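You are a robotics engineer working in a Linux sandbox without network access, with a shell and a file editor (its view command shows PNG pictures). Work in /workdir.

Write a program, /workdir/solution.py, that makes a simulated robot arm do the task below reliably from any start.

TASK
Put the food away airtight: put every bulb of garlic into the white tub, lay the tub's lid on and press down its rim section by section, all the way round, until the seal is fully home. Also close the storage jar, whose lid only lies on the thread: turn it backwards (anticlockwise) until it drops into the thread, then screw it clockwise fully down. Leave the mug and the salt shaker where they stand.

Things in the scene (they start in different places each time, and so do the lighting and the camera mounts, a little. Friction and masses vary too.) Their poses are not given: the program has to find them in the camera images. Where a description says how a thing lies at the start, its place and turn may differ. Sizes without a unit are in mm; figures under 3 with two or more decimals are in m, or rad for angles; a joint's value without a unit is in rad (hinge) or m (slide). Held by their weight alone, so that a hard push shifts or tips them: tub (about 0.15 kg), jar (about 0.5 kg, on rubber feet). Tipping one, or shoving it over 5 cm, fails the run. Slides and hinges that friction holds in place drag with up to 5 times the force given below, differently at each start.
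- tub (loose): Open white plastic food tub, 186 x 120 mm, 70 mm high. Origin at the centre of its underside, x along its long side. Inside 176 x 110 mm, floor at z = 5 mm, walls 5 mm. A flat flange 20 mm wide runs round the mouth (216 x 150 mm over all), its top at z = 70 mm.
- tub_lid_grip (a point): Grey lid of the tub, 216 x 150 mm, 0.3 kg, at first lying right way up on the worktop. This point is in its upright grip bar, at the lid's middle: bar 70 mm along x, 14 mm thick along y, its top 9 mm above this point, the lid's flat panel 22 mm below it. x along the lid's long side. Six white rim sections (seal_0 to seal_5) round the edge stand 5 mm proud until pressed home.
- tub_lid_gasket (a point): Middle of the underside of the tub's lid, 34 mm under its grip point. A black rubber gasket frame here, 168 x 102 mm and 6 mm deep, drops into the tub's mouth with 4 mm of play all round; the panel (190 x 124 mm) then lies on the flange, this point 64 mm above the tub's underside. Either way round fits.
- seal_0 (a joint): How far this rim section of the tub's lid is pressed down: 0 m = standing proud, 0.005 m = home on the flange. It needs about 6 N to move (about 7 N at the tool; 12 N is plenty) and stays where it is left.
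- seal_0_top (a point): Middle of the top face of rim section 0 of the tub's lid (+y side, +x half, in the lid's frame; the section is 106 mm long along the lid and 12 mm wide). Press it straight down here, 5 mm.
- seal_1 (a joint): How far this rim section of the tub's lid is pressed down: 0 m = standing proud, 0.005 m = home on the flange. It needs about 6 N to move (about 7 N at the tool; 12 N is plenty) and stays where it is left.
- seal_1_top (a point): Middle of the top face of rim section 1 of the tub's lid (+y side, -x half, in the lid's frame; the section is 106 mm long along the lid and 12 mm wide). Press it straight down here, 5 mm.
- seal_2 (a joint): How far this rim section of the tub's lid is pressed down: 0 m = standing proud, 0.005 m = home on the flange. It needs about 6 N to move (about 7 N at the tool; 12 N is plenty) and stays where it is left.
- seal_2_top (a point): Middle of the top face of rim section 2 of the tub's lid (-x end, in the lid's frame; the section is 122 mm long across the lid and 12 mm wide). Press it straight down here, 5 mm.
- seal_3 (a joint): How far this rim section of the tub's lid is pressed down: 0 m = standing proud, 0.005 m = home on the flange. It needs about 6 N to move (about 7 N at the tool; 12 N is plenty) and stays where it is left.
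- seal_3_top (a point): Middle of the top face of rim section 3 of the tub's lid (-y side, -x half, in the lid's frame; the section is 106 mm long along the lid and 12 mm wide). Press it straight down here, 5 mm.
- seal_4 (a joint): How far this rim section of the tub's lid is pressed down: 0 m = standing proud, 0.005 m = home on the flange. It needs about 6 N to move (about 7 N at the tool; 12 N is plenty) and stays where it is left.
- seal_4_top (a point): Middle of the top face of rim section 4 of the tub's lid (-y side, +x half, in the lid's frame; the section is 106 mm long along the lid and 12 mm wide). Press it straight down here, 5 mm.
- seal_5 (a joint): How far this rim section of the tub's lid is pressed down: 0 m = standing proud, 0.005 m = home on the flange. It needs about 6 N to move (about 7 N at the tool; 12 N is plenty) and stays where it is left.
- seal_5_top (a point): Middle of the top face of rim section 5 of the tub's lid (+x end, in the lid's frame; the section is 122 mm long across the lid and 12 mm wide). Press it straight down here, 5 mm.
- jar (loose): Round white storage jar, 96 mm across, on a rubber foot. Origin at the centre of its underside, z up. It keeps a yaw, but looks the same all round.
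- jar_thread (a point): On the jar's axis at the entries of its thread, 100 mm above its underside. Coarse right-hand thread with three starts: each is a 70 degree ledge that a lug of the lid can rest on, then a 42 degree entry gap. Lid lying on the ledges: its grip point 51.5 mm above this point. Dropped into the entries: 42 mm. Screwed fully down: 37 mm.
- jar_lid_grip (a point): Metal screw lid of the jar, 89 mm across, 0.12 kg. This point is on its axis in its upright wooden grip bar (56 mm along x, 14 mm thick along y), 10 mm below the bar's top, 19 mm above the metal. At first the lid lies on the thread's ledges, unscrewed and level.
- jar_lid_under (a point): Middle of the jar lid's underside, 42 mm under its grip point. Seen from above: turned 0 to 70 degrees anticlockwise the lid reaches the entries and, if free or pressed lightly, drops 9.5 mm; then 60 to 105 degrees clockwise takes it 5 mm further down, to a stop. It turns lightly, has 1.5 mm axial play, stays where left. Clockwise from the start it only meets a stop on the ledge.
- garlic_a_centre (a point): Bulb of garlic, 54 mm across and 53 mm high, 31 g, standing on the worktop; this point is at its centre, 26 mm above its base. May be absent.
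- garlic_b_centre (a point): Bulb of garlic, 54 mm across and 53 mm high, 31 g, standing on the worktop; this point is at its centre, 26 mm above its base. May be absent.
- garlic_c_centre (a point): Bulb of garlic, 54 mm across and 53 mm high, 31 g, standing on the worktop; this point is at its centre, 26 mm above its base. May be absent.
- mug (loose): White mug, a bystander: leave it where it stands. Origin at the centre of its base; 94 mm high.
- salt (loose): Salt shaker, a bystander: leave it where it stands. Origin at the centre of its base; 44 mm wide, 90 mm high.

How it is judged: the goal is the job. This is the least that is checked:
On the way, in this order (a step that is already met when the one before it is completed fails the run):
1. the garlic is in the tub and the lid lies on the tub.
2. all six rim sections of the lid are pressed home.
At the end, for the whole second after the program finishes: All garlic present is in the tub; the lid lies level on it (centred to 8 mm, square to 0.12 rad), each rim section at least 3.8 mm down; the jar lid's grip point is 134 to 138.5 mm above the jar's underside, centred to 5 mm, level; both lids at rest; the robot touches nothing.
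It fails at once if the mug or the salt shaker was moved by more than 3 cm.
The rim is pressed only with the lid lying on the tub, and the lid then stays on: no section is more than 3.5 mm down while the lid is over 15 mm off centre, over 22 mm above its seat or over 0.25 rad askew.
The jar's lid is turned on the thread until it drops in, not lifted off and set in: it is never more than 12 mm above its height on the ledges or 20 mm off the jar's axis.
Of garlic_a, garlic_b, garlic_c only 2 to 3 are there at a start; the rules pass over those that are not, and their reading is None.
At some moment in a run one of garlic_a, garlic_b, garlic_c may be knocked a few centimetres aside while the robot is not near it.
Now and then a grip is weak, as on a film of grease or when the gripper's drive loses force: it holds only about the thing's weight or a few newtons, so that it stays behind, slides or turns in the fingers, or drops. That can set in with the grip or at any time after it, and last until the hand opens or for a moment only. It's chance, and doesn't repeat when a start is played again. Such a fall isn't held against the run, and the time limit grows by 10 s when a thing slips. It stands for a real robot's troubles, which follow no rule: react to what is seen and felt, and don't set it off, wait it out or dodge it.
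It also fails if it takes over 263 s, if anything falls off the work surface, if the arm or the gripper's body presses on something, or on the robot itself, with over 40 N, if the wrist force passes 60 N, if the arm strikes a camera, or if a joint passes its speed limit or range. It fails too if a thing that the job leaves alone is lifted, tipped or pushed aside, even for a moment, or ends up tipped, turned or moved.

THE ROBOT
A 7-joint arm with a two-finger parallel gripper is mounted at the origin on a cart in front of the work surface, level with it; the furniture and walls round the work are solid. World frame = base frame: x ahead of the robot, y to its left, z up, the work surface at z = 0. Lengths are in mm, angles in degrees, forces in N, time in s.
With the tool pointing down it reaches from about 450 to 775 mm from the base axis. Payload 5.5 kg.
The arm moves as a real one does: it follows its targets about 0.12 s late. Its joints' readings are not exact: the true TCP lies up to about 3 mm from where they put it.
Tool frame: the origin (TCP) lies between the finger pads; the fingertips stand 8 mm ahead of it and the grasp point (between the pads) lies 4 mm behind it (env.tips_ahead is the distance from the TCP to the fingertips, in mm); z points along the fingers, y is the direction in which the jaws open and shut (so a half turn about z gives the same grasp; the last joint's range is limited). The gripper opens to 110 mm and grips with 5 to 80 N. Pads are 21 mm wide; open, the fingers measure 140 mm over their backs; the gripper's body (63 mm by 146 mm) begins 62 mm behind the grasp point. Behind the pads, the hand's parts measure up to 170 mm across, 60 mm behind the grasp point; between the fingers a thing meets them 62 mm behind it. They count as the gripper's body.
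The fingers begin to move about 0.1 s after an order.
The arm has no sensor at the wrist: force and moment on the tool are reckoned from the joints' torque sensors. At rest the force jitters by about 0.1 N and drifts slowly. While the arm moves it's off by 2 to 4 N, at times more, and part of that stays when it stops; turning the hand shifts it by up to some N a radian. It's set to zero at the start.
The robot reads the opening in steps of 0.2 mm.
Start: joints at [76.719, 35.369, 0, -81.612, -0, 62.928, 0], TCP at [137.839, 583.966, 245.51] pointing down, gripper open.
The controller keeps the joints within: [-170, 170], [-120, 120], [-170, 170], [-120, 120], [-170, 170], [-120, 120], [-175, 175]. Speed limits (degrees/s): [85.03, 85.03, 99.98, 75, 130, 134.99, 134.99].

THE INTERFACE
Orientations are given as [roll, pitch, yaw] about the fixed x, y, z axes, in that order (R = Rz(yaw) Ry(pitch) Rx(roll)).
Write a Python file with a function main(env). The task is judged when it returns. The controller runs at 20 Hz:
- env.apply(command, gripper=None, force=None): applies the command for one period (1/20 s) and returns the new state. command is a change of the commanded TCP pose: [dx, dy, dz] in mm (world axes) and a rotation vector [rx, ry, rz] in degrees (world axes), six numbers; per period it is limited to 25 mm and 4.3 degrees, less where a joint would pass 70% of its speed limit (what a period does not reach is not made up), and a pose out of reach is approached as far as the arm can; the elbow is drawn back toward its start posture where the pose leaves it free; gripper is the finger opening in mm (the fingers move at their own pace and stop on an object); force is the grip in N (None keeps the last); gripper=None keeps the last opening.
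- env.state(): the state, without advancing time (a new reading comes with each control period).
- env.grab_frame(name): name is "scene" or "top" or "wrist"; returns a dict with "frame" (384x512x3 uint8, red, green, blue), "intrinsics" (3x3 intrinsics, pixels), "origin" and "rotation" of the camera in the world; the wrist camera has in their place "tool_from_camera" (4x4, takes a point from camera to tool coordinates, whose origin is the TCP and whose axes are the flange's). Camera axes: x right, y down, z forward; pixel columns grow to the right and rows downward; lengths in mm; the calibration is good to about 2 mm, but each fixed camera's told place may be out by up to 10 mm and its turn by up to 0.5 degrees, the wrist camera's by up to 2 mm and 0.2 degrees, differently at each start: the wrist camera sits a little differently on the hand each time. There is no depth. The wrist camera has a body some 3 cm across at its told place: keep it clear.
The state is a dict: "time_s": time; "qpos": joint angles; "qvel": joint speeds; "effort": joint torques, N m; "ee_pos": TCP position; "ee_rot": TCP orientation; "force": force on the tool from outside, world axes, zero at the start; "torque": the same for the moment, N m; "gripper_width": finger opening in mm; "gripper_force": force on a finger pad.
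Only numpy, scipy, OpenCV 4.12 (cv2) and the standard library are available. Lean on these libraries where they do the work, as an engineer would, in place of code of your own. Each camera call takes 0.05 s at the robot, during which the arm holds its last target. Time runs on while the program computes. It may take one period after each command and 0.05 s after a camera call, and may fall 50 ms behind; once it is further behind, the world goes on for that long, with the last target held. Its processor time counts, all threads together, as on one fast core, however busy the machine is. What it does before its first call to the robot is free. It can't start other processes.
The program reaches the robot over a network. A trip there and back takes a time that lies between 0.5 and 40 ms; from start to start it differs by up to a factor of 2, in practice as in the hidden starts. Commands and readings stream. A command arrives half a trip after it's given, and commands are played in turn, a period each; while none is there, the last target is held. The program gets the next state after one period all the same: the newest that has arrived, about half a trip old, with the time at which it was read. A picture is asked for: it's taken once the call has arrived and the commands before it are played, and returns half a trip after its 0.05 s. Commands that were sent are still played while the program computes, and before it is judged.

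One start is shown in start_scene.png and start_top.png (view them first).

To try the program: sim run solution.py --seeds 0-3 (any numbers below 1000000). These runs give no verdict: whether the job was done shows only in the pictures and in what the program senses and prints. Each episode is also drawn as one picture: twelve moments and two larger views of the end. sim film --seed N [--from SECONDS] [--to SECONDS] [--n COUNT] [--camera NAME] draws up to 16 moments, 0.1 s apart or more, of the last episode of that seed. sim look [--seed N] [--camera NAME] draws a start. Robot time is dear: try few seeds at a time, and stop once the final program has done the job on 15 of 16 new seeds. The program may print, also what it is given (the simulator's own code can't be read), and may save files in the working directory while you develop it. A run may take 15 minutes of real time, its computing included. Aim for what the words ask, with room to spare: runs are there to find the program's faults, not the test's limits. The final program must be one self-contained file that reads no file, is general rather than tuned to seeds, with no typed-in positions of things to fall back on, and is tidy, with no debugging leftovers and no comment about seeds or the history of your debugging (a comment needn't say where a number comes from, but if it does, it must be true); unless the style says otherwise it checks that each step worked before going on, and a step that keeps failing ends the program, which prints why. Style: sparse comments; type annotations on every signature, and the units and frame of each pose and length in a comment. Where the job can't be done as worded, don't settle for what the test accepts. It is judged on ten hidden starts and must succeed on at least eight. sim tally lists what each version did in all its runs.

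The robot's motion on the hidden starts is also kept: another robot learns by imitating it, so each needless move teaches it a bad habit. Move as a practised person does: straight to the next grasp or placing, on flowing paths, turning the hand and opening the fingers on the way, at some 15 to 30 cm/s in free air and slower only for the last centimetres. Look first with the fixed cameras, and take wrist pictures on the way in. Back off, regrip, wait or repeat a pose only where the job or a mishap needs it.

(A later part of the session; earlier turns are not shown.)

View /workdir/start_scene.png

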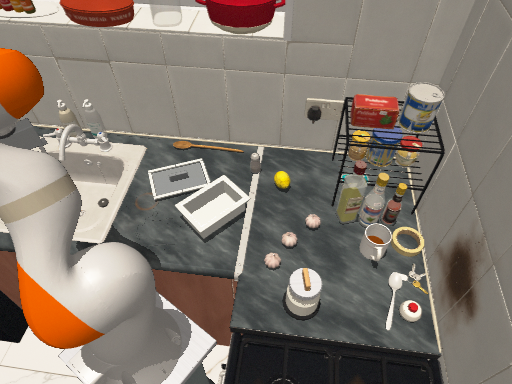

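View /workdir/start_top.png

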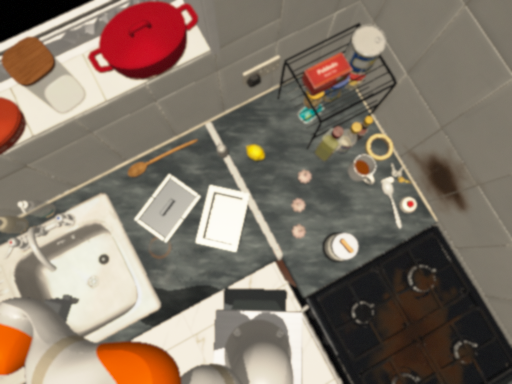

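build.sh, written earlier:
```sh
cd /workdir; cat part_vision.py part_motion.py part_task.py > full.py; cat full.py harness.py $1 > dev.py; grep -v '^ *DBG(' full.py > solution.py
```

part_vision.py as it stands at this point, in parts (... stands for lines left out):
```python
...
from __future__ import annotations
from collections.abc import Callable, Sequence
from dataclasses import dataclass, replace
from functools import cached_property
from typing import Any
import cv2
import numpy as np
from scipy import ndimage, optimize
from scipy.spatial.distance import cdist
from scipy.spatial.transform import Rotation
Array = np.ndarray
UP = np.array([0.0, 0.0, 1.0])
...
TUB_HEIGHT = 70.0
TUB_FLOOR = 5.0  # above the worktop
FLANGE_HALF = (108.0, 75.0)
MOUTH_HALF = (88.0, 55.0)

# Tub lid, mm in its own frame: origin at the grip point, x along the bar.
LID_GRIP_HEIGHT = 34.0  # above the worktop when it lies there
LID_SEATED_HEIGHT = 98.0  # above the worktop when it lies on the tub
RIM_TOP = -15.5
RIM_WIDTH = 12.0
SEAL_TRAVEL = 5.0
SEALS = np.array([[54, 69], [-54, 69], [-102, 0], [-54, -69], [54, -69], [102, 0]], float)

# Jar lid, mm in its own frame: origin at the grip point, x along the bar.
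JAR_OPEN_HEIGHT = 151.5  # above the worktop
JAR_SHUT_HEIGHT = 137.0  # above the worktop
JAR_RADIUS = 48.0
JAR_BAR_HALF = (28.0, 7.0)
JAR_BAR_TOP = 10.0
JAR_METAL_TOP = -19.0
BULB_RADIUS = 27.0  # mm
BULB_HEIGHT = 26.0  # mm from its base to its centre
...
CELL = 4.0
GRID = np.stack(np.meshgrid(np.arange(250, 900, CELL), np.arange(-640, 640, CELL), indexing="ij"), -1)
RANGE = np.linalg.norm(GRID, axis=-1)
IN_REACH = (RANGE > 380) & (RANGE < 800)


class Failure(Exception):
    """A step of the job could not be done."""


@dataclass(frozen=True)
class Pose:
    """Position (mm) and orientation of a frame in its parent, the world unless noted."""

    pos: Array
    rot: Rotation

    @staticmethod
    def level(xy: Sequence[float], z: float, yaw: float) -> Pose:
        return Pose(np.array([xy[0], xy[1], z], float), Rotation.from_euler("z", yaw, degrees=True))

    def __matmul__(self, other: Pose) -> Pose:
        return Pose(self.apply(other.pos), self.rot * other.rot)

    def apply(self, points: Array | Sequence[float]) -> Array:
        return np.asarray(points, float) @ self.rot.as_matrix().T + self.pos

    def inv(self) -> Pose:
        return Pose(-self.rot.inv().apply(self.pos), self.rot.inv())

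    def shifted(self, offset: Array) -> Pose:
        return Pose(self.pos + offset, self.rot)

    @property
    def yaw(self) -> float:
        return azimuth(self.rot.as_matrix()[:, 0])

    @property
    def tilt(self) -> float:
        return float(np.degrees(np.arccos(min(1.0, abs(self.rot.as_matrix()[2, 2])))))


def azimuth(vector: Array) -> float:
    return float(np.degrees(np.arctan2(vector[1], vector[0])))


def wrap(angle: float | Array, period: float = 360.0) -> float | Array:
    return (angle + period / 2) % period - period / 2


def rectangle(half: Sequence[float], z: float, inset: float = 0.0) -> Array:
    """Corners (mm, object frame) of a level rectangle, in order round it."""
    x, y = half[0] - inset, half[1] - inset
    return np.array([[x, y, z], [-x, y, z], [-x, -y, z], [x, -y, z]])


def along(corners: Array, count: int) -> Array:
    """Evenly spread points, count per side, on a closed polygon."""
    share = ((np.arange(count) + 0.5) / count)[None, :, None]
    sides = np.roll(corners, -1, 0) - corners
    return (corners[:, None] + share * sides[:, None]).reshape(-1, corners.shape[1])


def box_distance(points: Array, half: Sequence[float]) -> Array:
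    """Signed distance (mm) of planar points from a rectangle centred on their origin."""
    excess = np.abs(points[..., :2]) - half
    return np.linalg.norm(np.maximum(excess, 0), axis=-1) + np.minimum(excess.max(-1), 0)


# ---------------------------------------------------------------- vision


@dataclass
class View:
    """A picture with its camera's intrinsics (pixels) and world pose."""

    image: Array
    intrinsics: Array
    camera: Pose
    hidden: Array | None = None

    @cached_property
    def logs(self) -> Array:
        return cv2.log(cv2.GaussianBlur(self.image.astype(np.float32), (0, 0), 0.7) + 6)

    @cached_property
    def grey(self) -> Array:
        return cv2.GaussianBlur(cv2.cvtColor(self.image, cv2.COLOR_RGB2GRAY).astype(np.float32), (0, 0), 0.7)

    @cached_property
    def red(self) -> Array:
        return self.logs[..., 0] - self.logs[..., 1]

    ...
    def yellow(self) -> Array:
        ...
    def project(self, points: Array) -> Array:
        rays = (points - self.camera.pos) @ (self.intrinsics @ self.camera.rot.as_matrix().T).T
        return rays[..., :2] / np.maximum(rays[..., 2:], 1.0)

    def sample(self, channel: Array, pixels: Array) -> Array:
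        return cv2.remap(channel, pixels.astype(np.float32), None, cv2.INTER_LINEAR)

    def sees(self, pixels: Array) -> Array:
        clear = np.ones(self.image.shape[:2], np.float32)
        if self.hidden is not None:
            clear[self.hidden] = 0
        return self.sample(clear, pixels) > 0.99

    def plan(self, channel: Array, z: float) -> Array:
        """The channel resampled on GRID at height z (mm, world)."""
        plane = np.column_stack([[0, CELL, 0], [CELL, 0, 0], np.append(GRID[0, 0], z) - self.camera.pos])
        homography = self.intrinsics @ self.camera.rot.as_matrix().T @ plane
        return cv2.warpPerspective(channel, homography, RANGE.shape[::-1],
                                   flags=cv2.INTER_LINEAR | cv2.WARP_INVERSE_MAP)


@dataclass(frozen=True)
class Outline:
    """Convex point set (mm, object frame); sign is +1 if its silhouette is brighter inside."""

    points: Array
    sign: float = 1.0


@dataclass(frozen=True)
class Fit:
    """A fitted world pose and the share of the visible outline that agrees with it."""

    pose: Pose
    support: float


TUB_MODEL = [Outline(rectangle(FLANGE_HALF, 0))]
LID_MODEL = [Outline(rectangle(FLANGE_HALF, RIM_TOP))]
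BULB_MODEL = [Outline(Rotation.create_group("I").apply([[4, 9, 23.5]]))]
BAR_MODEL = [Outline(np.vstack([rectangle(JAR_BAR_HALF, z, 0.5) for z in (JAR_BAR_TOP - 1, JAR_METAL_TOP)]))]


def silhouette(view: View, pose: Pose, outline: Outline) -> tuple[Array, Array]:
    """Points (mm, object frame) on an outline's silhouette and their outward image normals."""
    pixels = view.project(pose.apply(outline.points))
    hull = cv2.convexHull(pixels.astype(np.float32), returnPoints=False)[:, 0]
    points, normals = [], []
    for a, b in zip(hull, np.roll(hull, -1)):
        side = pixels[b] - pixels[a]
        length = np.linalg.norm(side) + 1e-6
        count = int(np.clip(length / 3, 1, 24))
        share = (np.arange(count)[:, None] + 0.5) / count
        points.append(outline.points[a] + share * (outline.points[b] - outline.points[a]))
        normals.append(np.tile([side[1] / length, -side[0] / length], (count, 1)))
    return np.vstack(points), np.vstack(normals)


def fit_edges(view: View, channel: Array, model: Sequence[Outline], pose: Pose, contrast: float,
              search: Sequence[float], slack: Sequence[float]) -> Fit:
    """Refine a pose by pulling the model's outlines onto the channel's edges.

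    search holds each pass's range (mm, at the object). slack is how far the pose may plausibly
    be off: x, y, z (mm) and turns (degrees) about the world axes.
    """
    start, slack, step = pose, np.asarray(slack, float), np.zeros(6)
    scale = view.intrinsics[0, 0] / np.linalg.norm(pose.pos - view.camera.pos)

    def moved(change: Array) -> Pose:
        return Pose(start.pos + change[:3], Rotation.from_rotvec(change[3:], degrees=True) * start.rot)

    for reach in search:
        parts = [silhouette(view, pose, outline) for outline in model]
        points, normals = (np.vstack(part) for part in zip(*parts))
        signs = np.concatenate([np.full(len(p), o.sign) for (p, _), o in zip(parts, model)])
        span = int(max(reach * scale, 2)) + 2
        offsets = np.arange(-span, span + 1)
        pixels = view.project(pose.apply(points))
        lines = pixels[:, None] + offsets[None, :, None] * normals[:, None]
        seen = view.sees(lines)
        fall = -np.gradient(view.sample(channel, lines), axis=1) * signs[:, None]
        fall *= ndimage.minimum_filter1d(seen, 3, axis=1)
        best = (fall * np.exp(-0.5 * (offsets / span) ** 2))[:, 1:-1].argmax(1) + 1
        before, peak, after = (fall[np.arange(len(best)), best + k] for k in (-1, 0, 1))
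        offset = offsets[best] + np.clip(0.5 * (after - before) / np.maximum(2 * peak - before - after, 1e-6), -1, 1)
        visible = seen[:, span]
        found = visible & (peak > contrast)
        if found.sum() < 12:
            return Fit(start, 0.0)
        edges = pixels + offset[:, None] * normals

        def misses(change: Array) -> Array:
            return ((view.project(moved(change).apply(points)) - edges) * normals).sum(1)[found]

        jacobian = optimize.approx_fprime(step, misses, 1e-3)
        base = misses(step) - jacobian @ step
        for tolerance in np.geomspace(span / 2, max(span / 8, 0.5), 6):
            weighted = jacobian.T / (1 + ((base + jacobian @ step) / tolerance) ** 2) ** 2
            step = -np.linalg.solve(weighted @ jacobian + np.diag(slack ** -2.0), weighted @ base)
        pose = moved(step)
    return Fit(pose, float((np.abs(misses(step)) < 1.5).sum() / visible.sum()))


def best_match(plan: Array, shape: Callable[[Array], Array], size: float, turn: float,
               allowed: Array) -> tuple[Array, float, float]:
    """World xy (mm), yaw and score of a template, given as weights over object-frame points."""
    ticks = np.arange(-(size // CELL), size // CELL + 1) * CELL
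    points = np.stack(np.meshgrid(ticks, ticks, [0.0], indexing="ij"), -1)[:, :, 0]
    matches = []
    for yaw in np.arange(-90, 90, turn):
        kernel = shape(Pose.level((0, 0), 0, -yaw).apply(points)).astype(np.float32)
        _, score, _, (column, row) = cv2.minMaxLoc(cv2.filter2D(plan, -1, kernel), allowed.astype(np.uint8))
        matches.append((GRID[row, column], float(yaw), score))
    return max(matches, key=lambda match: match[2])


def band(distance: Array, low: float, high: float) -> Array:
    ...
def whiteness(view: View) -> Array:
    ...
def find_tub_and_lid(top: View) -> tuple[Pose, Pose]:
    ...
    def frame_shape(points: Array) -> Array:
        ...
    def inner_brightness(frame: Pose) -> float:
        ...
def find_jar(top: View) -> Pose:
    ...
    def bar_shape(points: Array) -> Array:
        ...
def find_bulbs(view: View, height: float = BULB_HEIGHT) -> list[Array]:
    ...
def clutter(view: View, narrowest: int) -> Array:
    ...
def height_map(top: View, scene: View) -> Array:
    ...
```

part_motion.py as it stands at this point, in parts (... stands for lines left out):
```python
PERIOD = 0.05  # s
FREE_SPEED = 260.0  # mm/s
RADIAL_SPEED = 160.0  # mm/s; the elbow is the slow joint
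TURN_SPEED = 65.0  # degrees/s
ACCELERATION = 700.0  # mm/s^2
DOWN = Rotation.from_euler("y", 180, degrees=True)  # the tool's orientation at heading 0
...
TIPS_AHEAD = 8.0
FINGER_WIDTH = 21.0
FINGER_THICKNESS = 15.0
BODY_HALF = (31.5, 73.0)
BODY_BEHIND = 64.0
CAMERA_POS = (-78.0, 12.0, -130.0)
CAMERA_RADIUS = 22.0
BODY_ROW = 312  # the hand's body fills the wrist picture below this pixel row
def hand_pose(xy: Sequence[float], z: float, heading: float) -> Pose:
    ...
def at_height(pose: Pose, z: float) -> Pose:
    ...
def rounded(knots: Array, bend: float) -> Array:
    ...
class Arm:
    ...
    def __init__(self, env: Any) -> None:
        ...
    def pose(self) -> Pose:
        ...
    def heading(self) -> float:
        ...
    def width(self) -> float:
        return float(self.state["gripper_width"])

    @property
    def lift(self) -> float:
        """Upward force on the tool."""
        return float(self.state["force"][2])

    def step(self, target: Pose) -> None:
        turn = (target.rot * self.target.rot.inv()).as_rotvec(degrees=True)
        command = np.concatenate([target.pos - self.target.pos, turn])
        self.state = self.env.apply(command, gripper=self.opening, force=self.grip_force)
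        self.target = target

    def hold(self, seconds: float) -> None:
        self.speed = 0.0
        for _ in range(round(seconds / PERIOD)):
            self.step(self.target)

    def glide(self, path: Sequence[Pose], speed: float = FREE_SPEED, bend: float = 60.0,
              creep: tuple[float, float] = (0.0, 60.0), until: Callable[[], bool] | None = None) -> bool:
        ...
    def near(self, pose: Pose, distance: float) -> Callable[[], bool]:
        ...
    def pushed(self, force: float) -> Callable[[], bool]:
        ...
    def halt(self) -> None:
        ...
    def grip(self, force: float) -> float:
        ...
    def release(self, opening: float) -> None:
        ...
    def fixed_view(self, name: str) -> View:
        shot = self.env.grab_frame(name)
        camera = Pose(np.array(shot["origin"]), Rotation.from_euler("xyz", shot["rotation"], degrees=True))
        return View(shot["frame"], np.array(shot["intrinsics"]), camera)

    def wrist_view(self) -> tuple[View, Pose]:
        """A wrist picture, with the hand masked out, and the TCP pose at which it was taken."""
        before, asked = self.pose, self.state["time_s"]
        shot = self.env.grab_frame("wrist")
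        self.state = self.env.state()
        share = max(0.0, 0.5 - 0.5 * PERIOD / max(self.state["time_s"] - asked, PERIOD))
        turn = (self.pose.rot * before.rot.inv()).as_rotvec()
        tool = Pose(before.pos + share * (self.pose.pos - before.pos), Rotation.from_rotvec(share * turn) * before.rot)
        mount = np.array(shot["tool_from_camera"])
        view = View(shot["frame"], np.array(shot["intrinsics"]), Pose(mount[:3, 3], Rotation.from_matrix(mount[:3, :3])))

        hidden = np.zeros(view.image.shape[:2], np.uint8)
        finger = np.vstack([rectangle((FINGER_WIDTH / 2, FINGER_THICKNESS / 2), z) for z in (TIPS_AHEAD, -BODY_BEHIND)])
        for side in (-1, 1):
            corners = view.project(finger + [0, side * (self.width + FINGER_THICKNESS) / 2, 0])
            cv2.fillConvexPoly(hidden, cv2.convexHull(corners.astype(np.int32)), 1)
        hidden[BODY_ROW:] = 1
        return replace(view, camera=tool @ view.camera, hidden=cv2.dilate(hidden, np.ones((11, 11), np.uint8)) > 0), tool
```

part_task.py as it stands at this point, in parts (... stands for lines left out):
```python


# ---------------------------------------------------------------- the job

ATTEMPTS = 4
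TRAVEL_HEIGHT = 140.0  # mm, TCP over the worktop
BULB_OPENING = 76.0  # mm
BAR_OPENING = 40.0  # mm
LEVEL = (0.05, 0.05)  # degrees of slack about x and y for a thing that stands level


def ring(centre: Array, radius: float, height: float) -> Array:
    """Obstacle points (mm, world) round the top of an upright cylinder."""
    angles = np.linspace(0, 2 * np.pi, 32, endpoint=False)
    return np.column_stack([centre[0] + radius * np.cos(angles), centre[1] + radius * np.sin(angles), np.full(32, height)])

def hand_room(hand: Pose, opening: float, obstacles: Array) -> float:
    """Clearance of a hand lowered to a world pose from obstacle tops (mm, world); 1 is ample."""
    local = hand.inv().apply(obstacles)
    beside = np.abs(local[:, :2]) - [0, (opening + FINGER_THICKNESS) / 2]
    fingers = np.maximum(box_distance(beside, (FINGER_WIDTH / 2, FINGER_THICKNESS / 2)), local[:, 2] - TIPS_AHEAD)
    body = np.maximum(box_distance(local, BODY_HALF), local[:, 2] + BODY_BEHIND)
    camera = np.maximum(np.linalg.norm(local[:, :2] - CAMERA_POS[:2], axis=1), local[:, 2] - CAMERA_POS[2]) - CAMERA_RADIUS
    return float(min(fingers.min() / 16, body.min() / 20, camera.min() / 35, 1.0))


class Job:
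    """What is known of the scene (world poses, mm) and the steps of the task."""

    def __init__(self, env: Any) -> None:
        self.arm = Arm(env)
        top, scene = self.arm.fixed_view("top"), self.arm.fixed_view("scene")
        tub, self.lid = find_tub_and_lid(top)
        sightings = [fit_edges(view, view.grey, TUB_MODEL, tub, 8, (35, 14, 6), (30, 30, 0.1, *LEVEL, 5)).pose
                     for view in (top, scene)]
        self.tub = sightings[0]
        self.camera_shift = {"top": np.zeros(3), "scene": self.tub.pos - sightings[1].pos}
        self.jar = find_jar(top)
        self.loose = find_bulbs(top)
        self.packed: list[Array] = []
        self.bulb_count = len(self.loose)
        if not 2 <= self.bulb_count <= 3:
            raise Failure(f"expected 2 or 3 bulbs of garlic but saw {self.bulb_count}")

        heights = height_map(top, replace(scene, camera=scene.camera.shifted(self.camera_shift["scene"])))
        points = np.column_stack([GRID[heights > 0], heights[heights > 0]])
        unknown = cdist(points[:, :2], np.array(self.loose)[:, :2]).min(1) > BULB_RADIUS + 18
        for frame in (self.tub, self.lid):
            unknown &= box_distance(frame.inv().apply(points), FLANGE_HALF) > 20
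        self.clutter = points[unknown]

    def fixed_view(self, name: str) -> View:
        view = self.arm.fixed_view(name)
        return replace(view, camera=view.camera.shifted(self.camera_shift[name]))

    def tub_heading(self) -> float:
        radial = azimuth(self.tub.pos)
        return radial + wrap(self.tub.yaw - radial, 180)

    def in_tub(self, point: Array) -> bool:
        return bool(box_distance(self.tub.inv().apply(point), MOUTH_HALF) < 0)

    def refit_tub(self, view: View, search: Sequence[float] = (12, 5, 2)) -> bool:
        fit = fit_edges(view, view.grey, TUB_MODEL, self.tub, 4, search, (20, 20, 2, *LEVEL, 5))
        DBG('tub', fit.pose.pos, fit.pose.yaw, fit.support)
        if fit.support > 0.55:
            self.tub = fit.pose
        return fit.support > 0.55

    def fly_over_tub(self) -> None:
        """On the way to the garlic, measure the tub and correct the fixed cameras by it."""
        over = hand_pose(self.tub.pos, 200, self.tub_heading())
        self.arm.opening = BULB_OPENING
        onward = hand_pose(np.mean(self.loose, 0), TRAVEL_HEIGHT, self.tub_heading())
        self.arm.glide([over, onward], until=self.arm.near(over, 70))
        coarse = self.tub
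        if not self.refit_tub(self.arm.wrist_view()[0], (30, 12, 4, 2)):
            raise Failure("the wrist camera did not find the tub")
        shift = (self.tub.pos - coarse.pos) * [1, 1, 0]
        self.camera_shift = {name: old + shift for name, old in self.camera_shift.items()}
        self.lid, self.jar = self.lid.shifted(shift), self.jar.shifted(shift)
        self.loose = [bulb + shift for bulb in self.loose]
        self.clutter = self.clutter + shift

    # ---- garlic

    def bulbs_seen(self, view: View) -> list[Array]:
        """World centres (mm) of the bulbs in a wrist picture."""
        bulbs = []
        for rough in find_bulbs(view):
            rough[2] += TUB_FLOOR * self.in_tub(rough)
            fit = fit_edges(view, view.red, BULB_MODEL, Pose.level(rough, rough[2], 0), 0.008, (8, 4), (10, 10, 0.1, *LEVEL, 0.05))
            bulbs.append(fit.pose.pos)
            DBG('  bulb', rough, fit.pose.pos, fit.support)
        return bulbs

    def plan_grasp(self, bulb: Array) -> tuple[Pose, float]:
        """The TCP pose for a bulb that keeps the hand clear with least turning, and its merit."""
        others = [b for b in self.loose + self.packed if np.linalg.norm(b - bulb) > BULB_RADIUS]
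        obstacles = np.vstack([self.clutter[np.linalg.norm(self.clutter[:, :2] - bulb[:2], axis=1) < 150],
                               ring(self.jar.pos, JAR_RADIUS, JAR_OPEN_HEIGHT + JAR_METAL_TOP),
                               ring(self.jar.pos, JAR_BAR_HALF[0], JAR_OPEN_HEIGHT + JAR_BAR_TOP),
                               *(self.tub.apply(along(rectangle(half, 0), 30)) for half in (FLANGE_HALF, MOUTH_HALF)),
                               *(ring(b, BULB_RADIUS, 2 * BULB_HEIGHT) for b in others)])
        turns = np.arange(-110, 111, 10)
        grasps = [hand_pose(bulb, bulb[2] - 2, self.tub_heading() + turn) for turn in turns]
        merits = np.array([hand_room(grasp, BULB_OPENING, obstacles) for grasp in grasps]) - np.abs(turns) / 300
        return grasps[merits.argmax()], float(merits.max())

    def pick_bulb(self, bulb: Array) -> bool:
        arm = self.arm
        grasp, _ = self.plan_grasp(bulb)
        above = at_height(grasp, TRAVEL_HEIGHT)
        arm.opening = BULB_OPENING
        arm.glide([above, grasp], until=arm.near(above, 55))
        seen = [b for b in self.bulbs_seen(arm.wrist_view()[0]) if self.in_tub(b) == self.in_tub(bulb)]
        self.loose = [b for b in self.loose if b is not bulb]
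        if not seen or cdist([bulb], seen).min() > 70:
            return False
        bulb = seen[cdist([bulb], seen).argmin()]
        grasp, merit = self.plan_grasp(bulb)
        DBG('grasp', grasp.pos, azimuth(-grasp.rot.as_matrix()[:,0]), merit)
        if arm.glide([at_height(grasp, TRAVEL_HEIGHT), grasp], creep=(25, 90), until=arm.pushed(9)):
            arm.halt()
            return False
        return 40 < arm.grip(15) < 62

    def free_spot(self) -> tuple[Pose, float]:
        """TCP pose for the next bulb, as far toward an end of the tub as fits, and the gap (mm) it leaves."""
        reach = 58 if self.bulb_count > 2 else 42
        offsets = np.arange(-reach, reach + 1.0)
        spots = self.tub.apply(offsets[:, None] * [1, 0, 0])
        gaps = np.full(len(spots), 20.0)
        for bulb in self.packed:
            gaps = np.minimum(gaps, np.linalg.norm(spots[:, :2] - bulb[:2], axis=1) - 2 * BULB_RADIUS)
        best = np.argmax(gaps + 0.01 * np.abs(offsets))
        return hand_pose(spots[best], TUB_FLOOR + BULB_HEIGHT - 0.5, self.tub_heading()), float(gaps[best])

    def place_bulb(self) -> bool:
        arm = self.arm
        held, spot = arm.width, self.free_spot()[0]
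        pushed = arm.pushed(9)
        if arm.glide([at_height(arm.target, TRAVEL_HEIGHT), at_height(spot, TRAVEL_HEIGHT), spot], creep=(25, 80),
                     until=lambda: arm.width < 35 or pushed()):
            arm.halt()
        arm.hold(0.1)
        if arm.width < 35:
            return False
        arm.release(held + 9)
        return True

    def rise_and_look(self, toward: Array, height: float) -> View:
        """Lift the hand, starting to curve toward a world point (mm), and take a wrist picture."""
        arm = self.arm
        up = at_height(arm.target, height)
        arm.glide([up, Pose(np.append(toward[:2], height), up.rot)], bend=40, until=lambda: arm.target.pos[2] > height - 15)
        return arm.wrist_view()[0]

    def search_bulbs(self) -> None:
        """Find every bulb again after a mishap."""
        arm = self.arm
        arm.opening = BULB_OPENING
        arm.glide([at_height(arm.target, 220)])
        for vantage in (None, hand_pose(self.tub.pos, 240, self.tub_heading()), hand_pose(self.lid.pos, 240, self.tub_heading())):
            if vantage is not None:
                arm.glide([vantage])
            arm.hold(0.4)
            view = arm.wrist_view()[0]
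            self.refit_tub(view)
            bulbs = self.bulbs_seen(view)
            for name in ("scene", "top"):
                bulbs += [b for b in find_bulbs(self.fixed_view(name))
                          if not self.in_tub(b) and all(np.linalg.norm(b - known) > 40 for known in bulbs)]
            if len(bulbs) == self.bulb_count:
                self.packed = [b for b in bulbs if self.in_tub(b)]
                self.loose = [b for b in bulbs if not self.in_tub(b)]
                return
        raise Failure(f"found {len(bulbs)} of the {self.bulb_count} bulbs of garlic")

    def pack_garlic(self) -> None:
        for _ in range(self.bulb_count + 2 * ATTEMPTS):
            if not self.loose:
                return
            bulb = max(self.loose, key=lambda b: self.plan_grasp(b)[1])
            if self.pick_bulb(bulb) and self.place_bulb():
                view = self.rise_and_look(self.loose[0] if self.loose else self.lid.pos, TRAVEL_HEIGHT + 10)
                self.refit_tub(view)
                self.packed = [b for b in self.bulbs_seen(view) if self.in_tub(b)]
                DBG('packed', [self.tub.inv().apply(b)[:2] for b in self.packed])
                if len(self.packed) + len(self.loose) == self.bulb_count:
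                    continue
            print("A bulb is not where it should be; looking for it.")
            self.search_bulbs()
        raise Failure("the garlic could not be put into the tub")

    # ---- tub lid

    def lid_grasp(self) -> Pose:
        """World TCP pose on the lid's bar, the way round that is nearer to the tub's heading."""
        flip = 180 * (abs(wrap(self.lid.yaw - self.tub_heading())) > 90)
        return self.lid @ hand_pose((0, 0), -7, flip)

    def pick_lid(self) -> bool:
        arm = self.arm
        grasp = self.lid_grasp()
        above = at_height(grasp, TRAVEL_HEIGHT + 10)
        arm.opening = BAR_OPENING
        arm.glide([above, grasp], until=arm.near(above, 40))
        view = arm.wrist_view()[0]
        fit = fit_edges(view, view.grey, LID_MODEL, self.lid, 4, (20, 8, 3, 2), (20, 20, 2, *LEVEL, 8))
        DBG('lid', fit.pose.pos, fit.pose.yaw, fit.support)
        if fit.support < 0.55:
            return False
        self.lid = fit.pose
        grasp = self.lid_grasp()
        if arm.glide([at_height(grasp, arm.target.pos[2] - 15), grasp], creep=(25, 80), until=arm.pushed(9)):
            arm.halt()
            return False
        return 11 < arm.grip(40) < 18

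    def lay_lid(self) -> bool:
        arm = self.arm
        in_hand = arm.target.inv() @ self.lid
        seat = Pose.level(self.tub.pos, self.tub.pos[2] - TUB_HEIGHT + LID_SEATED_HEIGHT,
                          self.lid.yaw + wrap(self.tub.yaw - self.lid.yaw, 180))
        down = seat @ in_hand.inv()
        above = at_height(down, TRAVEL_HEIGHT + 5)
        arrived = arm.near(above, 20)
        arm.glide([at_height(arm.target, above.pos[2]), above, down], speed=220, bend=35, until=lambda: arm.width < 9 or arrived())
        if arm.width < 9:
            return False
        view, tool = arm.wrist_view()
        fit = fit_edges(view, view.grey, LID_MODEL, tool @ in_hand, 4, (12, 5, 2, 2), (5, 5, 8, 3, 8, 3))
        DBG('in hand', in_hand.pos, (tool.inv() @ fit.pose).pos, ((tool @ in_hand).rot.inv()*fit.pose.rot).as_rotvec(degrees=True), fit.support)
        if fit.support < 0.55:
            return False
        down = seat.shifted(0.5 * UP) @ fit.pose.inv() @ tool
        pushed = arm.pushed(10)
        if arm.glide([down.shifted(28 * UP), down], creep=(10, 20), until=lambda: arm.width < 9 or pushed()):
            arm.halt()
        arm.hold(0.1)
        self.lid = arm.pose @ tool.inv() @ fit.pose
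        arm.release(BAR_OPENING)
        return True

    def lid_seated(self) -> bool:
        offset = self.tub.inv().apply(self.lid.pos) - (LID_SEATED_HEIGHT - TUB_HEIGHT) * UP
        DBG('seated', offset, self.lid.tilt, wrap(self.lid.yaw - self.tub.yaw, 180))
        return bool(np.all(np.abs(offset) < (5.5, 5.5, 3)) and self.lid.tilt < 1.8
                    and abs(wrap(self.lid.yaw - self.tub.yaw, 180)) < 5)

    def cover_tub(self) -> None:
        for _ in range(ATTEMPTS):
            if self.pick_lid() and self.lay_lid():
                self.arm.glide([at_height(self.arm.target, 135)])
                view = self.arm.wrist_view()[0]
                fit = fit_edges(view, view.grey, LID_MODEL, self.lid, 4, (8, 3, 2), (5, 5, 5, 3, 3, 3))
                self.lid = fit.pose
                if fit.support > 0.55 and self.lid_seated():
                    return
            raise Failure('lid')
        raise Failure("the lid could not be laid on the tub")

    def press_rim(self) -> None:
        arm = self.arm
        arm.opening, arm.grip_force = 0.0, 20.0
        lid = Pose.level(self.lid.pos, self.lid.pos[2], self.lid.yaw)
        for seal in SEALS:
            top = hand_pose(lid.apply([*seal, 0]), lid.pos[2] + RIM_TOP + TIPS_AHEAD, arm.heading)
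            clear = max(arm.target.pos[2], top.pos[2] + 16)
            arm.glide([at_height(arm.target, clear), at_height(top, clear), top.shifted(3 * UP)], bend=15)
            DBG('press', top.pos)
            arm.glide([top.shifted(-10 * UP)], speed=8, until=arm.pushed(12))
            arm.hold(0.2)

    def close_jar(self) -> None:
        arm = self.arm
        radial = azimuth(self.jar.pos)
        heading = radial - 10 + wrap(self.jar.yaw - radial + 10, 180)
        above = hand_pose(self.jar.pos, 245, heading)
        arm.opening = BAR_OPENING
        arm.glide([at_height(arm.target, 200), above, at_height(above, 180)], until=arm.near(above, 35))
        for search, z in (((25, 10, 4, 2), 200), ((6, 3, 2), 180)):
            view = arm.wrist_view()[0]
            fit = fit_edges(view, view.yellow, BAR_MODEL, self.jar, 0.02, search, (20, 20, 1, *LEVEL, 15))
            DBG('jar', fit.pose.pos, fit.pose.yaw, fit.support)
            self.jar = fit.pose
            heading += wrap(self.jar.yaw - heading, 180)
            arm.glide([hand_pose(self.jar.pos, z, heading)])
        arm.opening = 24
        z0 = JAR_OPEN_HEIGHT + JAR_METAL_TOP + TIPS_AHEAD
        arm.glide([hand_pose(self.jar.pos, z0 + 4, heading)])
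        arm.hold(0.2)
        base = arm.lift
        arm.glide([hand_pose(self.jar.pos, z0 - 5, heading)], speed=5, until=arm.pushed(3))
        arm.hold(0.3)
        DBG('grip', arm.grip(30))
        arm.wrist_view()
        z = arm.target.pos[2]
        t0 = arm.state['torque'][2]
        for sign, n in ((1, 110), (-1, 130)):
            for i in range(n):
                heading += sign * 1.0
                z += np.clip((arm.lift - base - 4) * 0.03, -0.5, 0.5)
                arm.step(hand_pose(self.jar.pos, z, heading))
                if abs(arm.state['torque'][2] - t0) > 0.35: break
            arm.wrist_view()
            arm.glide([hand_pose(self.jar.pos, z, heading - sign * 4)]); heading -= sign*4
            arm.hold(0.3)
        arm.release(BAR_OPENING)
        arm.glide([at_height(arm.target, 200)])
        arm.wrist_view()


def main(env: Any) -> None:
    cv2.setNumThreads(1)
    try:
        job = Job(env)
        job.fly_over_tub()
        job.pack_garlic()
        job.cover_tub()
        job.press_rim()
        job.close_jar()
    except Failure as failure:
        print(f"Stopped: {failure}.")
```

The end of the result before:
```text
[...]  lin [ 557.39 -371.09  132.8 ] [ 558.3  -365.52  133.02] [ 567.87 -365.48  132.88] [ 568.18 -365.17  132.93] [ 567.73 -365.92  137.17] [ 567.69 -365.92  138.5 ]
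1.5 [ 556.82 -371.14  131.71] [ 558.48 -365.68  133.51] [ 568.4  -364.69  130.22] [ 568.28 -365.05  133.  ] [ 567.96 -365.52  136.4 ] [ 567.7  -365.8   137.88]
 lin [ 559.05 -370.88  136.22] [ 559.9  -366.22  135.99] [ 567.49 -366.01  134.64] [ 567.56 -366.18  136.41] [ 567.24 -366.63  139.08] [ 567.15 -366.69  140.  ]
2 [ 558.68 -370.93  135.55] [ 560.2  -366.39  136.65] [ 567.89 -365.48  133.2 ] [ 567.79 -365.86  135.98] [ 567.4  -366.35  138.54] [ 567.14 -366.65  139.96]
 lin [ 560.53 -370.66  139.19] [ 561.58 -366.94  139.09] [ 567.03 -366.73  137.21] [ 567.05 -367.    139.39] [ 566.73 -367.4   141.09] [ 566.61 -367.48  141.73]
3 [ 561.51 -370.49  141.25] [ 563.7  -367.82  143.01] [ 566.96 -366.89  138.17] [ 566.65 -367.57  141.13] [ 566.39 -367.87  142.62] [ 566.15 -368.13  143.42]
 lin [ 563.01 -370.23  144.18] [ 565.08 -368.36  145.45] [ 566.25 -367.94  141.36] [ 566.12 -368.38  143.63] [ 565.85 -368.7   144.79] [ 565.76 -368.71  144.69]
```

```bash
cd /workdir; python3 - <<'E'
s=open('part_vision.py').read()
a=s.index('@dataclass(frozen=True)\nclass Outline'); b=s.index('def best_match')
s=s[:a]+'''@dataclass(frozen=True)
class Fit:
    """A fitted pose and the share of the visible outline that agrees with it."""

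    pose: Pose
    support: float

    @property
    def good(self) -> bool:
        return self.support > 0.55


# Convex point sets, mm in each thing's own frame.
BALL = Rotation.create_group("I").apply([0.155, 0.353, 0.923])
TUB_MODEL = rectangle(FLANGE_HALF, 0)
LID_MODEL = rectangle(FLANGE_HALF, RIM_TOP, 0.4)
BULB_MODEL = 25.5 * BALL
BAR_MODEL = np.vstack([corner + 3 * BALL for z in (JAR_BAR_TOP - 3, JAR_METAL_TOP + 3)
                       for corner in rectangle(JAR_BAR_HALF, z, 3)])


def silhouette(view: View, pose: Pose, model: Array) -> tuple[Array, Array]:
    """Points (mm, object frame) spread round a model's silhouette and their outward image normals."""
    pixels = view.project(pose.apply(model))
    first = cv2.convexHull(pixels.astype(np.float32), returnPoints=False)[:, 0]
    second = np.roll(first, -1)
    sides = pixels[second] - pixels[first]
    lengths = np.linalg.norm(sides, axis=1)
    ends = np.cumsum(lengths)
    stations = (np.arange(120) + 0.5) * ends[-1] / 120
    i = np.searchsorted(ends, stations)
    back = ((ends[i] - stations) / lengths[i])[:, None]
    return back * model[first[i]] + (1 - back) * model[second[i]], sides[i, ::-1] * [1, -1] / lengths[i, None]


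def fit_edges(view: View, channel: Array, model: Array, pose: Pose, contrast: float,
              search: Sequence[float], slack: Sequence[float]) -> Fit:
    """Refine a pose by pulling the model's silhouette onto edges where the channel falls outward.

    search holds each pass's range (mm, at the object). slack is how far the pose may plausibly
    be off: shifts (mm) along and turns (degrees) about the object's x, y and z.
    """
    start, stiffness, step = pose, np.diag(np.asarray(slack, float) ** -2), np.zeros(6)
    scale = view.intrinsics[0, 0] / np.linalg.norm(pose.pos - view.camera.pos)

    def moved(change: Array) -> Pose:
        return start @ Pose(change[:3], Rotation.from_rotvec(change[3:], degrees=True))

    def misses(change: Array) -> Array:
        return ((view.project(moved(change).apply(points)) - edges) * normals).sum(1)[found]

    for reach in search:
        points, normals = silhouette(view, pose, model)
        span = int(max(reach * scale, 2)) + 2
        offsets = np.arange(-span, span + 1)
        pixels = view.project(pose.apply(points))
        lines = pixels[:, None] + offsets[None, :, None] * normals[:, None]
        seen = view.sees(lines)
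        fall = -np.gradient(view.sample(channel, lines), axis=1) * ndimage.minimum_filter1d(seen, 3, axis=1)
        best = (fall * np.exp(-0.5 * (offsets / span) ** 2))[:, 1:-1].argmax(1) + 1
        before, peak, after = (fall[np.arange(len(best)), best + k] for k in (-1, 0, 1))
        offset = offsets[best] + np.clip(0.5 * (after - before) / np.maximum(2 * peak - before - after, 1e-6), -1, 1)
        edges = pixels + offset[:, None] * normals
        found = seen[:, span] & (peak > contrast)
        if found.sum() < 30:
            return Fit(start, 0.0)

        jacobian = optimize.approx_fprime(step, misses, 1e-3)
        base = misses(step) - jacobian @ step
        for tolerance in np.geomspace(span / 2, max(span / 8, 0.7), 6):
            weighted = jacobian.T / (1 + ((base + jacobian @ step) / tolerance) ** 2) ** 2
            step = -np.linalg.solve(weighted @ jacobian + stiffness, weighted @ base)
        pose = moved(step)
    return Fit(pose, float((np.abs(misses(step)) < 1.5).sum() / seen[:, span].sum()))


'''+s[b:]
s+='''

def find_fallen_lid(views: Sequence[View], guess: Pose) -> Pose:
    """Search round a guess for the lid, in any lean: its rim is brighter than either side of it."""
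    rings = [along(rectangle(FLANGE_HALF, RIM_TOP, inset), 12) for inset in (-5, RIM_WIDTH / 2, RIM_WIDTH + 5)]
    points = np.vstack(rings)
    channels = [cv2.GaussianBlur(view.logs[..., 1], (0, 0), 1.0) for view in views]

    def orientations(angles: Array) -> Rotation:
        return Rotation.from_euler("xyz", angles + [0, 0, guess.yaw], degrees=True)

    def cost(trials: Array) -> Array:
        world = points @ orientations(trials[3:].T).as_matrix().transpose(0, 2, 1) + trials[:3].T[:, None]
        total = np.maximum(-world[..., 2].min(1), 0) / 100
        for view, channel in zip(views, channels):
            pixels = view.project(world)
            outer, rim, inner = np.split(view.sample(channel, pixels), 3, axis=1)
            seen = np.all(np.split(view.sees(pixels), 3, axis=1), 0)
            total -= (np.clip(np.minimum(rim - outer + 0.1, rim - inner), -0.05, 0.2) * seen).mean(1)
        return total

    x, y = guess.pos[:2]
    bounds = [(x - 80, x + 80), (y - 80, y + 80), (30, 115), (-45, 45), (-35, 35), (-30, 30)]
    runs = [optimize.differential_evolution(cost, bounds, popsize=40, maxiter=70, tol=0, recombination=0.9, polish=False,
                                            vectorized=True, updating="deferred", rng=run) for run in range(3)]
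    best = min(runs, key=lambda run: run.fun).x
    return Pose(best[:3], orientations(best[3:]))
'''
s=s.replace('''    def sees(self, pixels: Array) -> Array:
        clear = np.ones(self.image.shape[:2], np.float32)
        if self.hidden is not None:
            clear[self.hidden] = 0
        return self.sample(clear, pixels) > 0.99
''','''    def sees(self, pixels: Array) -> Array:
        return self.sample(self.clear, pixels) > 0.99
''').replace("    hidden: Array | None = None\n","    clear: Array  # 1 where the robot's hand does not hide the scene, else 0\n")
s=s.replace("RIM_TOP = -15.5","RIM_TOP = -14.0")
open('part_vision.py','w').write(s)

s=open('part_motion.py').read()
s=s.replace('''        return View(shot["frame"], np.array(shot["intrinsics"]), camera)''','''        return View(shot["frame"], np.array(shot["intrinsics"]), camera, np.ones(shot["frame"].shape[:2], np.float32))''')
a=s.index('        mount = np.array(shot')
s=s[:a]+'''        mount = np.array(shot["tool_from_camera"])
        clear = np.ones(shot["frame"].shape[:2], np.float32)
        view = View(shot["frame"], np.array(shot["intrinsics"]), Pose(mount[:3, 3], Rotation.from_matrix(mount[:3, :3])), clear)

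        finger = np.vstack([rectangle((FINGER_WIDTH / 2, FINGER_THICKNESS / 2), z) for z in (TIPS_AHEAD, -BODY_BEHIND)])
        for side in (-1, 1):
            corners = view.project(finger + [0, side * (self.width + FINGER_THICKNESS) / 2, 0])
            cv2.fillConvexPoly(clear, cv2.convexHull(corners.astype(np.int32)), 0)
        clear[BODY_ROW:] = 0
        return replace(view, camera=tool @ view.camera, clear=cv2.erode(clear, np.ones((11, 11), np.uint8))), tool
'''
s=s.replace('''    def step(self, target''','''    @property
    def pad_force(self) -> float:
        """Mean contact force on a finger; unlike the tool's force it does not drift."""
        return float(self.state["gripper_force"])

    def step(self, target''')
s=s.replace('''    def hold(self''','''    def nudge(self, rise: float, turn: float = 0.0) -> None:
        """One period's move along (mm) and about (degrees) the vertical."""
        self.step(Pose(self.target.pos + rise * UP, Rotation.from_euler("z", turn, degrees=True) * self.target.rot))
        self.speed = 0.0

    def hold(self''')
open('part_motion.py','w').write(s)

s=open('part_task.py').read()
s=s.replace('''        if fit.support > 0.55:
            self.tub = fit.pose
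        return fit.support > 0.55''','''        if fit.good:
            self.tub = fit.pose
        return fit.good''')
a=s.index('    # ---- tub lid'); b=s.index('def main')
s=s[:a]+'''    # ---- tub lid

    def refit_lid(self, view: View, search: Sequence[float], slack: Sequence[float]) -> bool:
        fit = fit_edges(view, view.grey, LID_MODEL, self.lid, 4, search, slack)
        DBG('lid', fit.pose.pos, fit.pose.yaw, fit.pose.tilt, fit.support)
        if fit.good:
            self.lid = fit.pose
        return fit.good

    def lid_grasp(self, back: float = 0.0) -> Pose:
        """World TCP pose on the lid's bar, or back mm short of it, turned the way nearer to the tub's heading."""
        flip = 180 * (abs(wrap(self.lid.yaw - self.tub_heading())) > 90)
        return self.lid @ hand_pose((0, 0), back - 7, flip)

    def pick_lid(self, measured: bool) -> bool:
        arm = self.arm
        arm.opening = BAR_OPENING
        if not measured:
            above = self.lid_grasp(125)
            arm.glide([above, self.lid_grasp()], until=arm.near(above, 40))
            if not self.refit_lid(arm.wrist_view()[0], (20, 8, 3, 2), (20, 20, 2, *LEVEL, 8)):
                return False
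        back = np.clip(0.8 * (arm.target.pos[2] - self.lid.pos[2]), 40, 110)
        if arm.glide([self.lid_grasp(back), self.lid_grasp()], creep=(30, 80), until=arm.pushed(9)):
            arm.halt()
            return False
        return 11 < arm.grip(40) < 18

    def lay_lid(self) -> bool:
        """Carry the lid over, see how it sits in the hand and lower it into the tub's mouth."""
        arm = self.arm
        in_hand = arm.target.inv() @ self.lid
        seat = Pose.level(self.tub.pos, self.tub.pos[2] - TUB_HEIGHT + LID_SEATED_HEIGHT,
                          self.lid.yaw + wrap(self.tub.yaw - self.lid.yaw, 180))
        down = seat @ in_hand.inv()
        lifted = Pose.level(self.lid.pos, seat.pos[2] + 55 + 2 * self.lid.tilt, self.lid.yaw) @ in_hand.inv()
        arrived = arm.near(down, 32)
        arm.glide([lifted, down.shifted(55 * UP), down], speed=220, bend=35, creep=(35, 70),
                  until=lambda: arm.width < 9 or arrived())
        view, tool = arm.wrist_view()
        self.lid = tool @ in_hand
        if arm.width < 9 or not self.refit_lid(view, (10, 4, 2, 2), (5, 2, 8, 0.2, 5, 0.5)):
            return False
        in_hand = tool.inv() @ self.lid
        DBG('in hand', in_hand.pos)
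        down = seat.shifted(0.5 * UP) @ in_hand.inv()
        pushed = arm.pushed(7)
        if arm.glide([down.shifted(14 * UP), down], speed=70, creep=(9, 18), until=lambda: arm.width < 9 or pushed()):
            arm.halt()
        arm.hold(0.1)
        self.lid = arm.pose @ in_hand
        arm.release(BAR_OPENING)
        arm.glide([arm.target.shifted(38 * UP)])
        return self.refit_lid(arm.wrist_view()[0], (8, 3, 2), (5, 5, 5, 3, 3, 3))

    def lid_seated(self) -> bool:
        offset = self.tub.inv().apply(self.lid.pos) - (LID_SEATED_HEIGHT - TUB_HEIGHT) * UP
        DBG('seated', offset, self.lid.tilt, wrap(self.lid.yaw - self.tub.yaw, 180))
        return bool(np.all(np.abs(offset) < (6, 6, 3)) and self.lid.tilt < 1.5
                    and abs(wrap(self.lid.yaw - self.tub.yaw, 180)) < 5)

    def search_lid(self) -> None:
        """Find the lid again after a mishap, and the tub, which it may have pushed."""
        arm = self.arm
        arm.release(2 * BULB_RADIUS)
        for height in (210, 260):
            arm.glide([hand_pose(arm.target.pos, height, arm.heading)])
            arm.hold(0.3)
            view = arm.wrist_view()[0]
            self.lid = find_fallen_lid([view, self.fixed_view("scene")], self.lid)
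            if self.refit_lid(view, (6, 3, 2), (5, 5, 8, 5, 5, 3)):
                return
        raise Failure("the tub's lid could not be found again")

    def cover_tub(self) -> None:
        for attempt in range(ATTEMPTS):
            if self.pick_lid(attempt > 0) and self.lay_lid() and self.lid_seated():
                return
            print("The tub's lid is not on its seat; looking for it.")
            self.search_lid()
            if self.lid_seated():
                return
        raise Failure("the lid could not be laid on the tub")

    def press_section(self, top: float) -> tuple[float, float]:
        """Press straight down to a hard stop. top is the expected TCP height (mm) of first touch.

        Returns the TCP heights of the first touch and of the stop.
        """
        arm = self.arm
        while arm.pad_force < 1 and arm.pose.pos[2] > top - 2 * SEAL_TRAVEL:
            arm.nudge(-0.6)
        touch, drag = arm.pose.pos[2] + 0.2, 0.0
        for _ in range(60):
            left = arm.pose.pos[2] - (touch - SEAL_TRAVEL)
            if left > 2:
                drag = max(drag, arm.pad_force)
            if arm.pad_force > min(drag + 2, 21):
                break
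            arm.nudge(-np.clip(0.16 * left, 0.09, 0.6))
        DBG('press', top, touch, arm.pose.pos[2], touch - arm.pose.pos[2], drag, arm.pad_force)
        return touch, arm.pose.pos[2]

    def press_rim(self) -> None:
        arm = self.arm
        arm.opening, arm.grip_force = 0.0, 20.0
        heading = self.tub_heading()
        lid = Pose.level(self.lid.pos, self.lid.pos[2], heading + wrap(self.lid.yaw - heading, 180))
        top, margin = lid.pos[2] + RIM_TOP + TIPS_AHEAD, 5.0
        for number, seal in enumerate(SEALS):
            start = hand_pose(lid.apply([*seal, 0]), top + margin, heading)
            clear = max(arm.target.pos[2], top + 16)
            arm.glide([at_height(arm.target, clear), at_height(start, clear), start], bend=20, creep=(3, 30))
            touch, home = self.press_section(top)
            top, margin = touch, 2.0
            if not SEAL_TRAVEL - 0.7 < touch - home < SEAL_TRAVEL + 1.5:
                raise Failure(f"rim section {number} went down {touch - home:.1f} mm")

    # ---- jar

    def refit_jar(self, search: Sequence[float]) -> None:
        view = self.arm.wrist_view()[0]
        fit = fit_edges(view, np.minimum(view.yellow, 0.3), BAR_MODEL, self.jar, 0.015, search, (20, 20, 8, *LEVEL, 15))
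        DBG('jar', fit.pose.pos, fit.pose.yaw, fit.support)
        if not fit.good:
            raise Failure("the wrist camera did not find the jar's bar")
        self.jar = fit.pose

    def jar_hand(self, z: float) -> Pose:
        """World TCP pose over the jar's bar, the way round that leaves the wrist room to turn."""
        middle = azimuth(self.jar.pos) + 10
        return hand_pose(self.jar.pos, z, middle + wrap(self.jar.yaw - middle, 180))

    def straddle_bar(self) -> None:
        """Bring the fingers down either side of the bar, loosely, so that the lid can rise and fall."""
        arm = self.arm
        arm.opening = BAR_OPENING
        above = self.jar_hand(245)
        arm.glide([at_height(arm.target, max(200, arm.target.pos[2])), above, self.jar_hand(180)], until=arm.near(above, 35))
        self.refit_jar((25, 10, 4, 2))
        arm.glide([self.jar_hand(225), self.jar_hand(150)], speed=150, bend=30, until=lambda: arm.target.pos[2] < 190)
        self.refit_jar((6, 3, 2))
        arm.opening = 26.0
        low = self.jar.pos[2] + JAR_METAL_TOP + TIPS_AHEAD + 4
        arm.glide([self.jar_hand(177), self.jar_hand(low)], speed=150, creep=(8, 40))
        arm.opening = CAGE_OPENING

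    def turn_back(self) -> None:
        """Turn anticlockwise, fingertips resting on the lid, until it falls away under them."""
        arm = self.arm
        floor = arm.target.pos[2] - 10
        while arm.pad_force < 0.3 and arm.target.pos[2] > floor:
            arm.nudge(-0.25)
        arm.halt()
        DBG('touch', arm.pose.pos[2])
        start, free = arm.heading, 0
        while free < 3 and wrap(arm.heading - start) < 130:
            arm.nudge(np.clip(0.015 * (arm.pad_force - 2.5), -0.05, 0.05), 2.0)
            free = free + 1 if arm.pad_force < 0.8 else 0
        DBG('back', wrap(arm.heading - start))
        arm.glide([arm.target.shifted(-6 * UP)], speed=30, until=arm.pushed(5))

    def screw_down(self) -> bool:
        """Turn clockwise; True when the thread's stop is felt."""
        arm = self.arm
        turned, rate, stiff = 0.0, 0.0, 0
        while turned < 140 and stiff < 2:
            rate = min(rate + 0.5, 3.0 if turned < 60 else 1.8)
            arm.nudge(0.0, -rate)
            turned += rate
            stiff = stiff + 1 if arm.pad_force > 2 and turned > 25 else 0
        DBG('screw', turned, arm.pad_force, arm.state['qpos'][6])
        return stiff == 2

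    def close_jar(self) -> None:
        arm = self.arm
        self.straddle_bar()
        if self.jar.pos[2] > 147:
            self.turn_back()
        tight = self.screw_down()
        arm.release(BAR_OPENING)
        self.jar = Pose.level(self.jar.pos, JAR_SHUT_HEIGHT, arm.heading + 8)
        arm.glide([at_height(arm.target, 190)])
        self.refit_jar((10, 4, 2))


'''+s[b:]
s=s.replace("BAR_OPENING = 40.0  # mm\n","BAR_OPENING = 40.0  # mm\nCAGE_OPENING = 17.0  # mm; 3 more than the jar's bar\n")
open('part_task.py','w').write(s)
s=open('part_vision.py').read()
s=s.replace("SEALS = np.array([[54, 69], [-54, 69], [-102, 0], [-54, -69], [54, -69], [102, 0]], float)","SEALS = np.array([[-101, 0], [-54, 68], [54, 68], [101, 0], [54, -68], [-54, -68]], float)")
open('part_vision.py','w').write(s)
E
sh build.sh; sim run dev.py --seeds 4-6 | grep -v bulb
```

```text
seed 4: ran (50.76 s, 0.23 s of it while the program computed)
  peaks (forces smoothed over 0.04 s; joint_speed as a share of its limit): {'wrist_N': 22.31, 'joint_speed': 0.67}
  printed:
    2.66 tub [504.55  81.25  67.49] -9.93 1.0
    3.58 grasp [ 554.29 -101.81   24.  ] -9.93 1.0
    8.03 tub [504.82  81.03  67.63] -9.85 0.92
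    8.03 packed [array([-55.65,   1.06])]
    9.20 grasp [ 657.24 -134.13   24.  ] 10.15 0.93
    13.77 tub [504.86  81.4   67.09] -9.69 1.0
    13.77 packed [array([59.92,  0.52])]
    14.78 tub [504.93  81.49  65.07] -9.68 0.92
    15.76 grasp [ 453.83 -104.04   24.  ] -49.68 0.72
    20.12 tub [504.67  81.73  67.49] -9.88 0.94
    20.12 packed [array([-53.86,   1.46]), array([4.4 , 0.89]), array([58.62,  1.04])]
    21.04 lid [509.46 346.05  32.37] 51.54 0.01 1.0
    24.40 lid [504.78  86.37 133.27] -8.64 0.33 0.88
    24.40 in hand [-0.02  0.15 -6.55]
    26.17 lid [504.66  82.02  95.53] -9.89 0.19 0.86
    26.17 seated [-0.05  0.29  0.04] 0.19 -0.01
    28.33 press 89.53 91.4 86.62 4.78 6.11 8.91
    30.33 press 91.4 92.0 86.77 5.23 6.11 9.63
    32.48 press 92.0 92.12 87.06 5.06 6.11 8.41
    34.38 press 92.12 92.24 87.16 5.08 5.8 8.59
    36.38 press 92.24 92.23 87.0 5.23 6.11 9.03
    38.58 press 92.23 91.67 86.68 4.99 6.11 9.81
    40.23 jar [ 446.01 -255.08  144.55] 71.85 1.0
    44.95 jar [ 447.36 -250.44  148.93] 71.96 1.0
    45.81 touch 141.42
    46.16 back 14.0
    48.36 screw 90.3 2.36 138.26
    49.21 jar [ 447.16 -250.93  134.18] -174.01 1.0
    log 3572_442
seed 5: ran (48.3 s, 0.31 s of it while the program computed)
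  peaks (forces smoothed over 0.04 s; joint_speed as a share of its limit): {'wrist_N': 19.17, 'joint_speed': 0.6}
  printed:
    2.88 tub [598.75 115.74  68.91] -5.43 0.99
    3.99 grasp [ 437.15 -134.89   24.  ] -5.43 1.0
    8.71 tub [599.02 115.29  68.69] -5.39 0.98
    8.71 packed [array([-58.86,   0.77])]
    9.62 grasp [ 551.52 -149.16   24.  ] -5.39 1.0
    14.33 tub [598.92 116.19  68.19] -5.33 0.91
    14.33 packed [array([59.11, -1.85])]
    15.34 tub [599.26 116.38  68.76] -5.4 0.94
    16.38 grasp [ 665.03 -107.42   24.  ] -5.4 1.0
    20.88 tub [598.95 115.85  68.14] -5.35 1.0
    20.88 packed [array([-57.39,   0.82]), array([1.74, 0.65]), array([57.34, -0.49])]
    22.04 lid [422.67 334.92  32.33] -82.09 0.0 0.98
    25.60 lid [595.33 118.16 132.68] -6.55 0.11 0.9
    25.60 in hand [ 1.26 -0.43 -6.98]
    27.37 lid [599.14 116.1   96.72] -5.39 0.3 0.91
    27.37 seated [0.18 0.28 0.58] 0.3 -0.04
    29.78 press 90.72 91.97 86.89 5.08 6.11 8.92
    31.73 press 91.97 92.11 87.05 5.05 6.11 8.71
    34.03 press 92.11 92.69 87.35 5.34 6.11 8.2
    36.08 press 92.69 92.71 87.44 5.27 6.11 8.25
    38.03 press 92.71 92.31 87.29 5.02 6.11 8.55
    40.38 press 92.31 92.29 86.96 5.32 5.72 8.55
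    42.43 jar [ 465.04 -330.14  138.48] 68.72 1.0
    42.95 jar [ 465.85 -328.57  139.81] 68.86 1.0
    45.91 screw 101.1 2.27 158.54
    46.76 jar [ 466.17 -328.31  134.22] 157.95 1.0
    log 3329_437
seed 6: ran (47.36 s, 0.26 s of it while the program computed)
  peaks (forces smoothed over 0.04 s; joint_speed as a share of its limit): {'wrist_N': 39.9, 'joint_speed': 0.46}
  printed:
    2.33 tub [478.87 197.59  70.76] -2.89 1.0
    3.79 grasp [ 550.39 -159.96   24.  ] -2.89 1.0
    8.91 tub [479.91 195.66  68.97] -3.25 1.0
    8.91 packed [array([-56.5 ,   2.17])]
    10.38 grasp [ 662.58 -130.62   24.  ] -3.25 1.0
    15.34 tub [479.94 196.03  69.04] -3.18 1.0
    15.34 packed [array([-56.26,   1.74]), array([60.8 ,  1.09])]
    16.61 grasp [ 424.66 -151.36   24.  ] -3.18 1.0
    21.57 tub [479.99 195.56  69.02] -3.21 1.0
    21.57 packed [array([-56.22,   2.14]), array([3.6, 0.9]), array([60.56,  0.41])]
    22.23 lid [488.18 392.72  35.32] -23.41 0.0 0.98
    25.24 lid [478.89 199.67 134.65] -3.78 0.03 0.91
    25.24 in hand [ 1.32 -0.33 -6.54]
    27.06 lid [480.   195.95  98.05] -3.23 0.33 0.93
    27.06 seated [-0.01  0.39  1.03] 0.33 -0.02
    29.47 press 92.05 91.59 86.66 4.93 4.62 10.25
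    31.37 press 91.59 91.79 86.84 4.95 6.11 9.07
    33.42 press 91.79 92.06 87.08 4.98 6.11 9.28
    35.32 press 92.06 92.27 87.13 5.14 6.11 8.83
    37.22 press 92.27 91.9 86.95 4.95 6.11 9.0
    39.42 press 91.9 91.98 86.72 5.26 3.38 6.33
    41.52 jar [ 455.23 -299.45  140.31] -43.64 1.0
    42.03 jar [ 455.35 -299.77  143.99] -43.67 1.0
    44.94 screw 101.1 3.06 93.53
    45.79 jar [ 455.69 -299.63  137.8 ] -134.21 1.0
    log 3389_259
seed 4 drawn, picture: /workdir/pics/film_21_4.png
seed 5 drawn, picture: /workdir/pics/film_21_5.png
seed 6 drawn, picture: /workdir/pics/film_21_6.png
3 run
```

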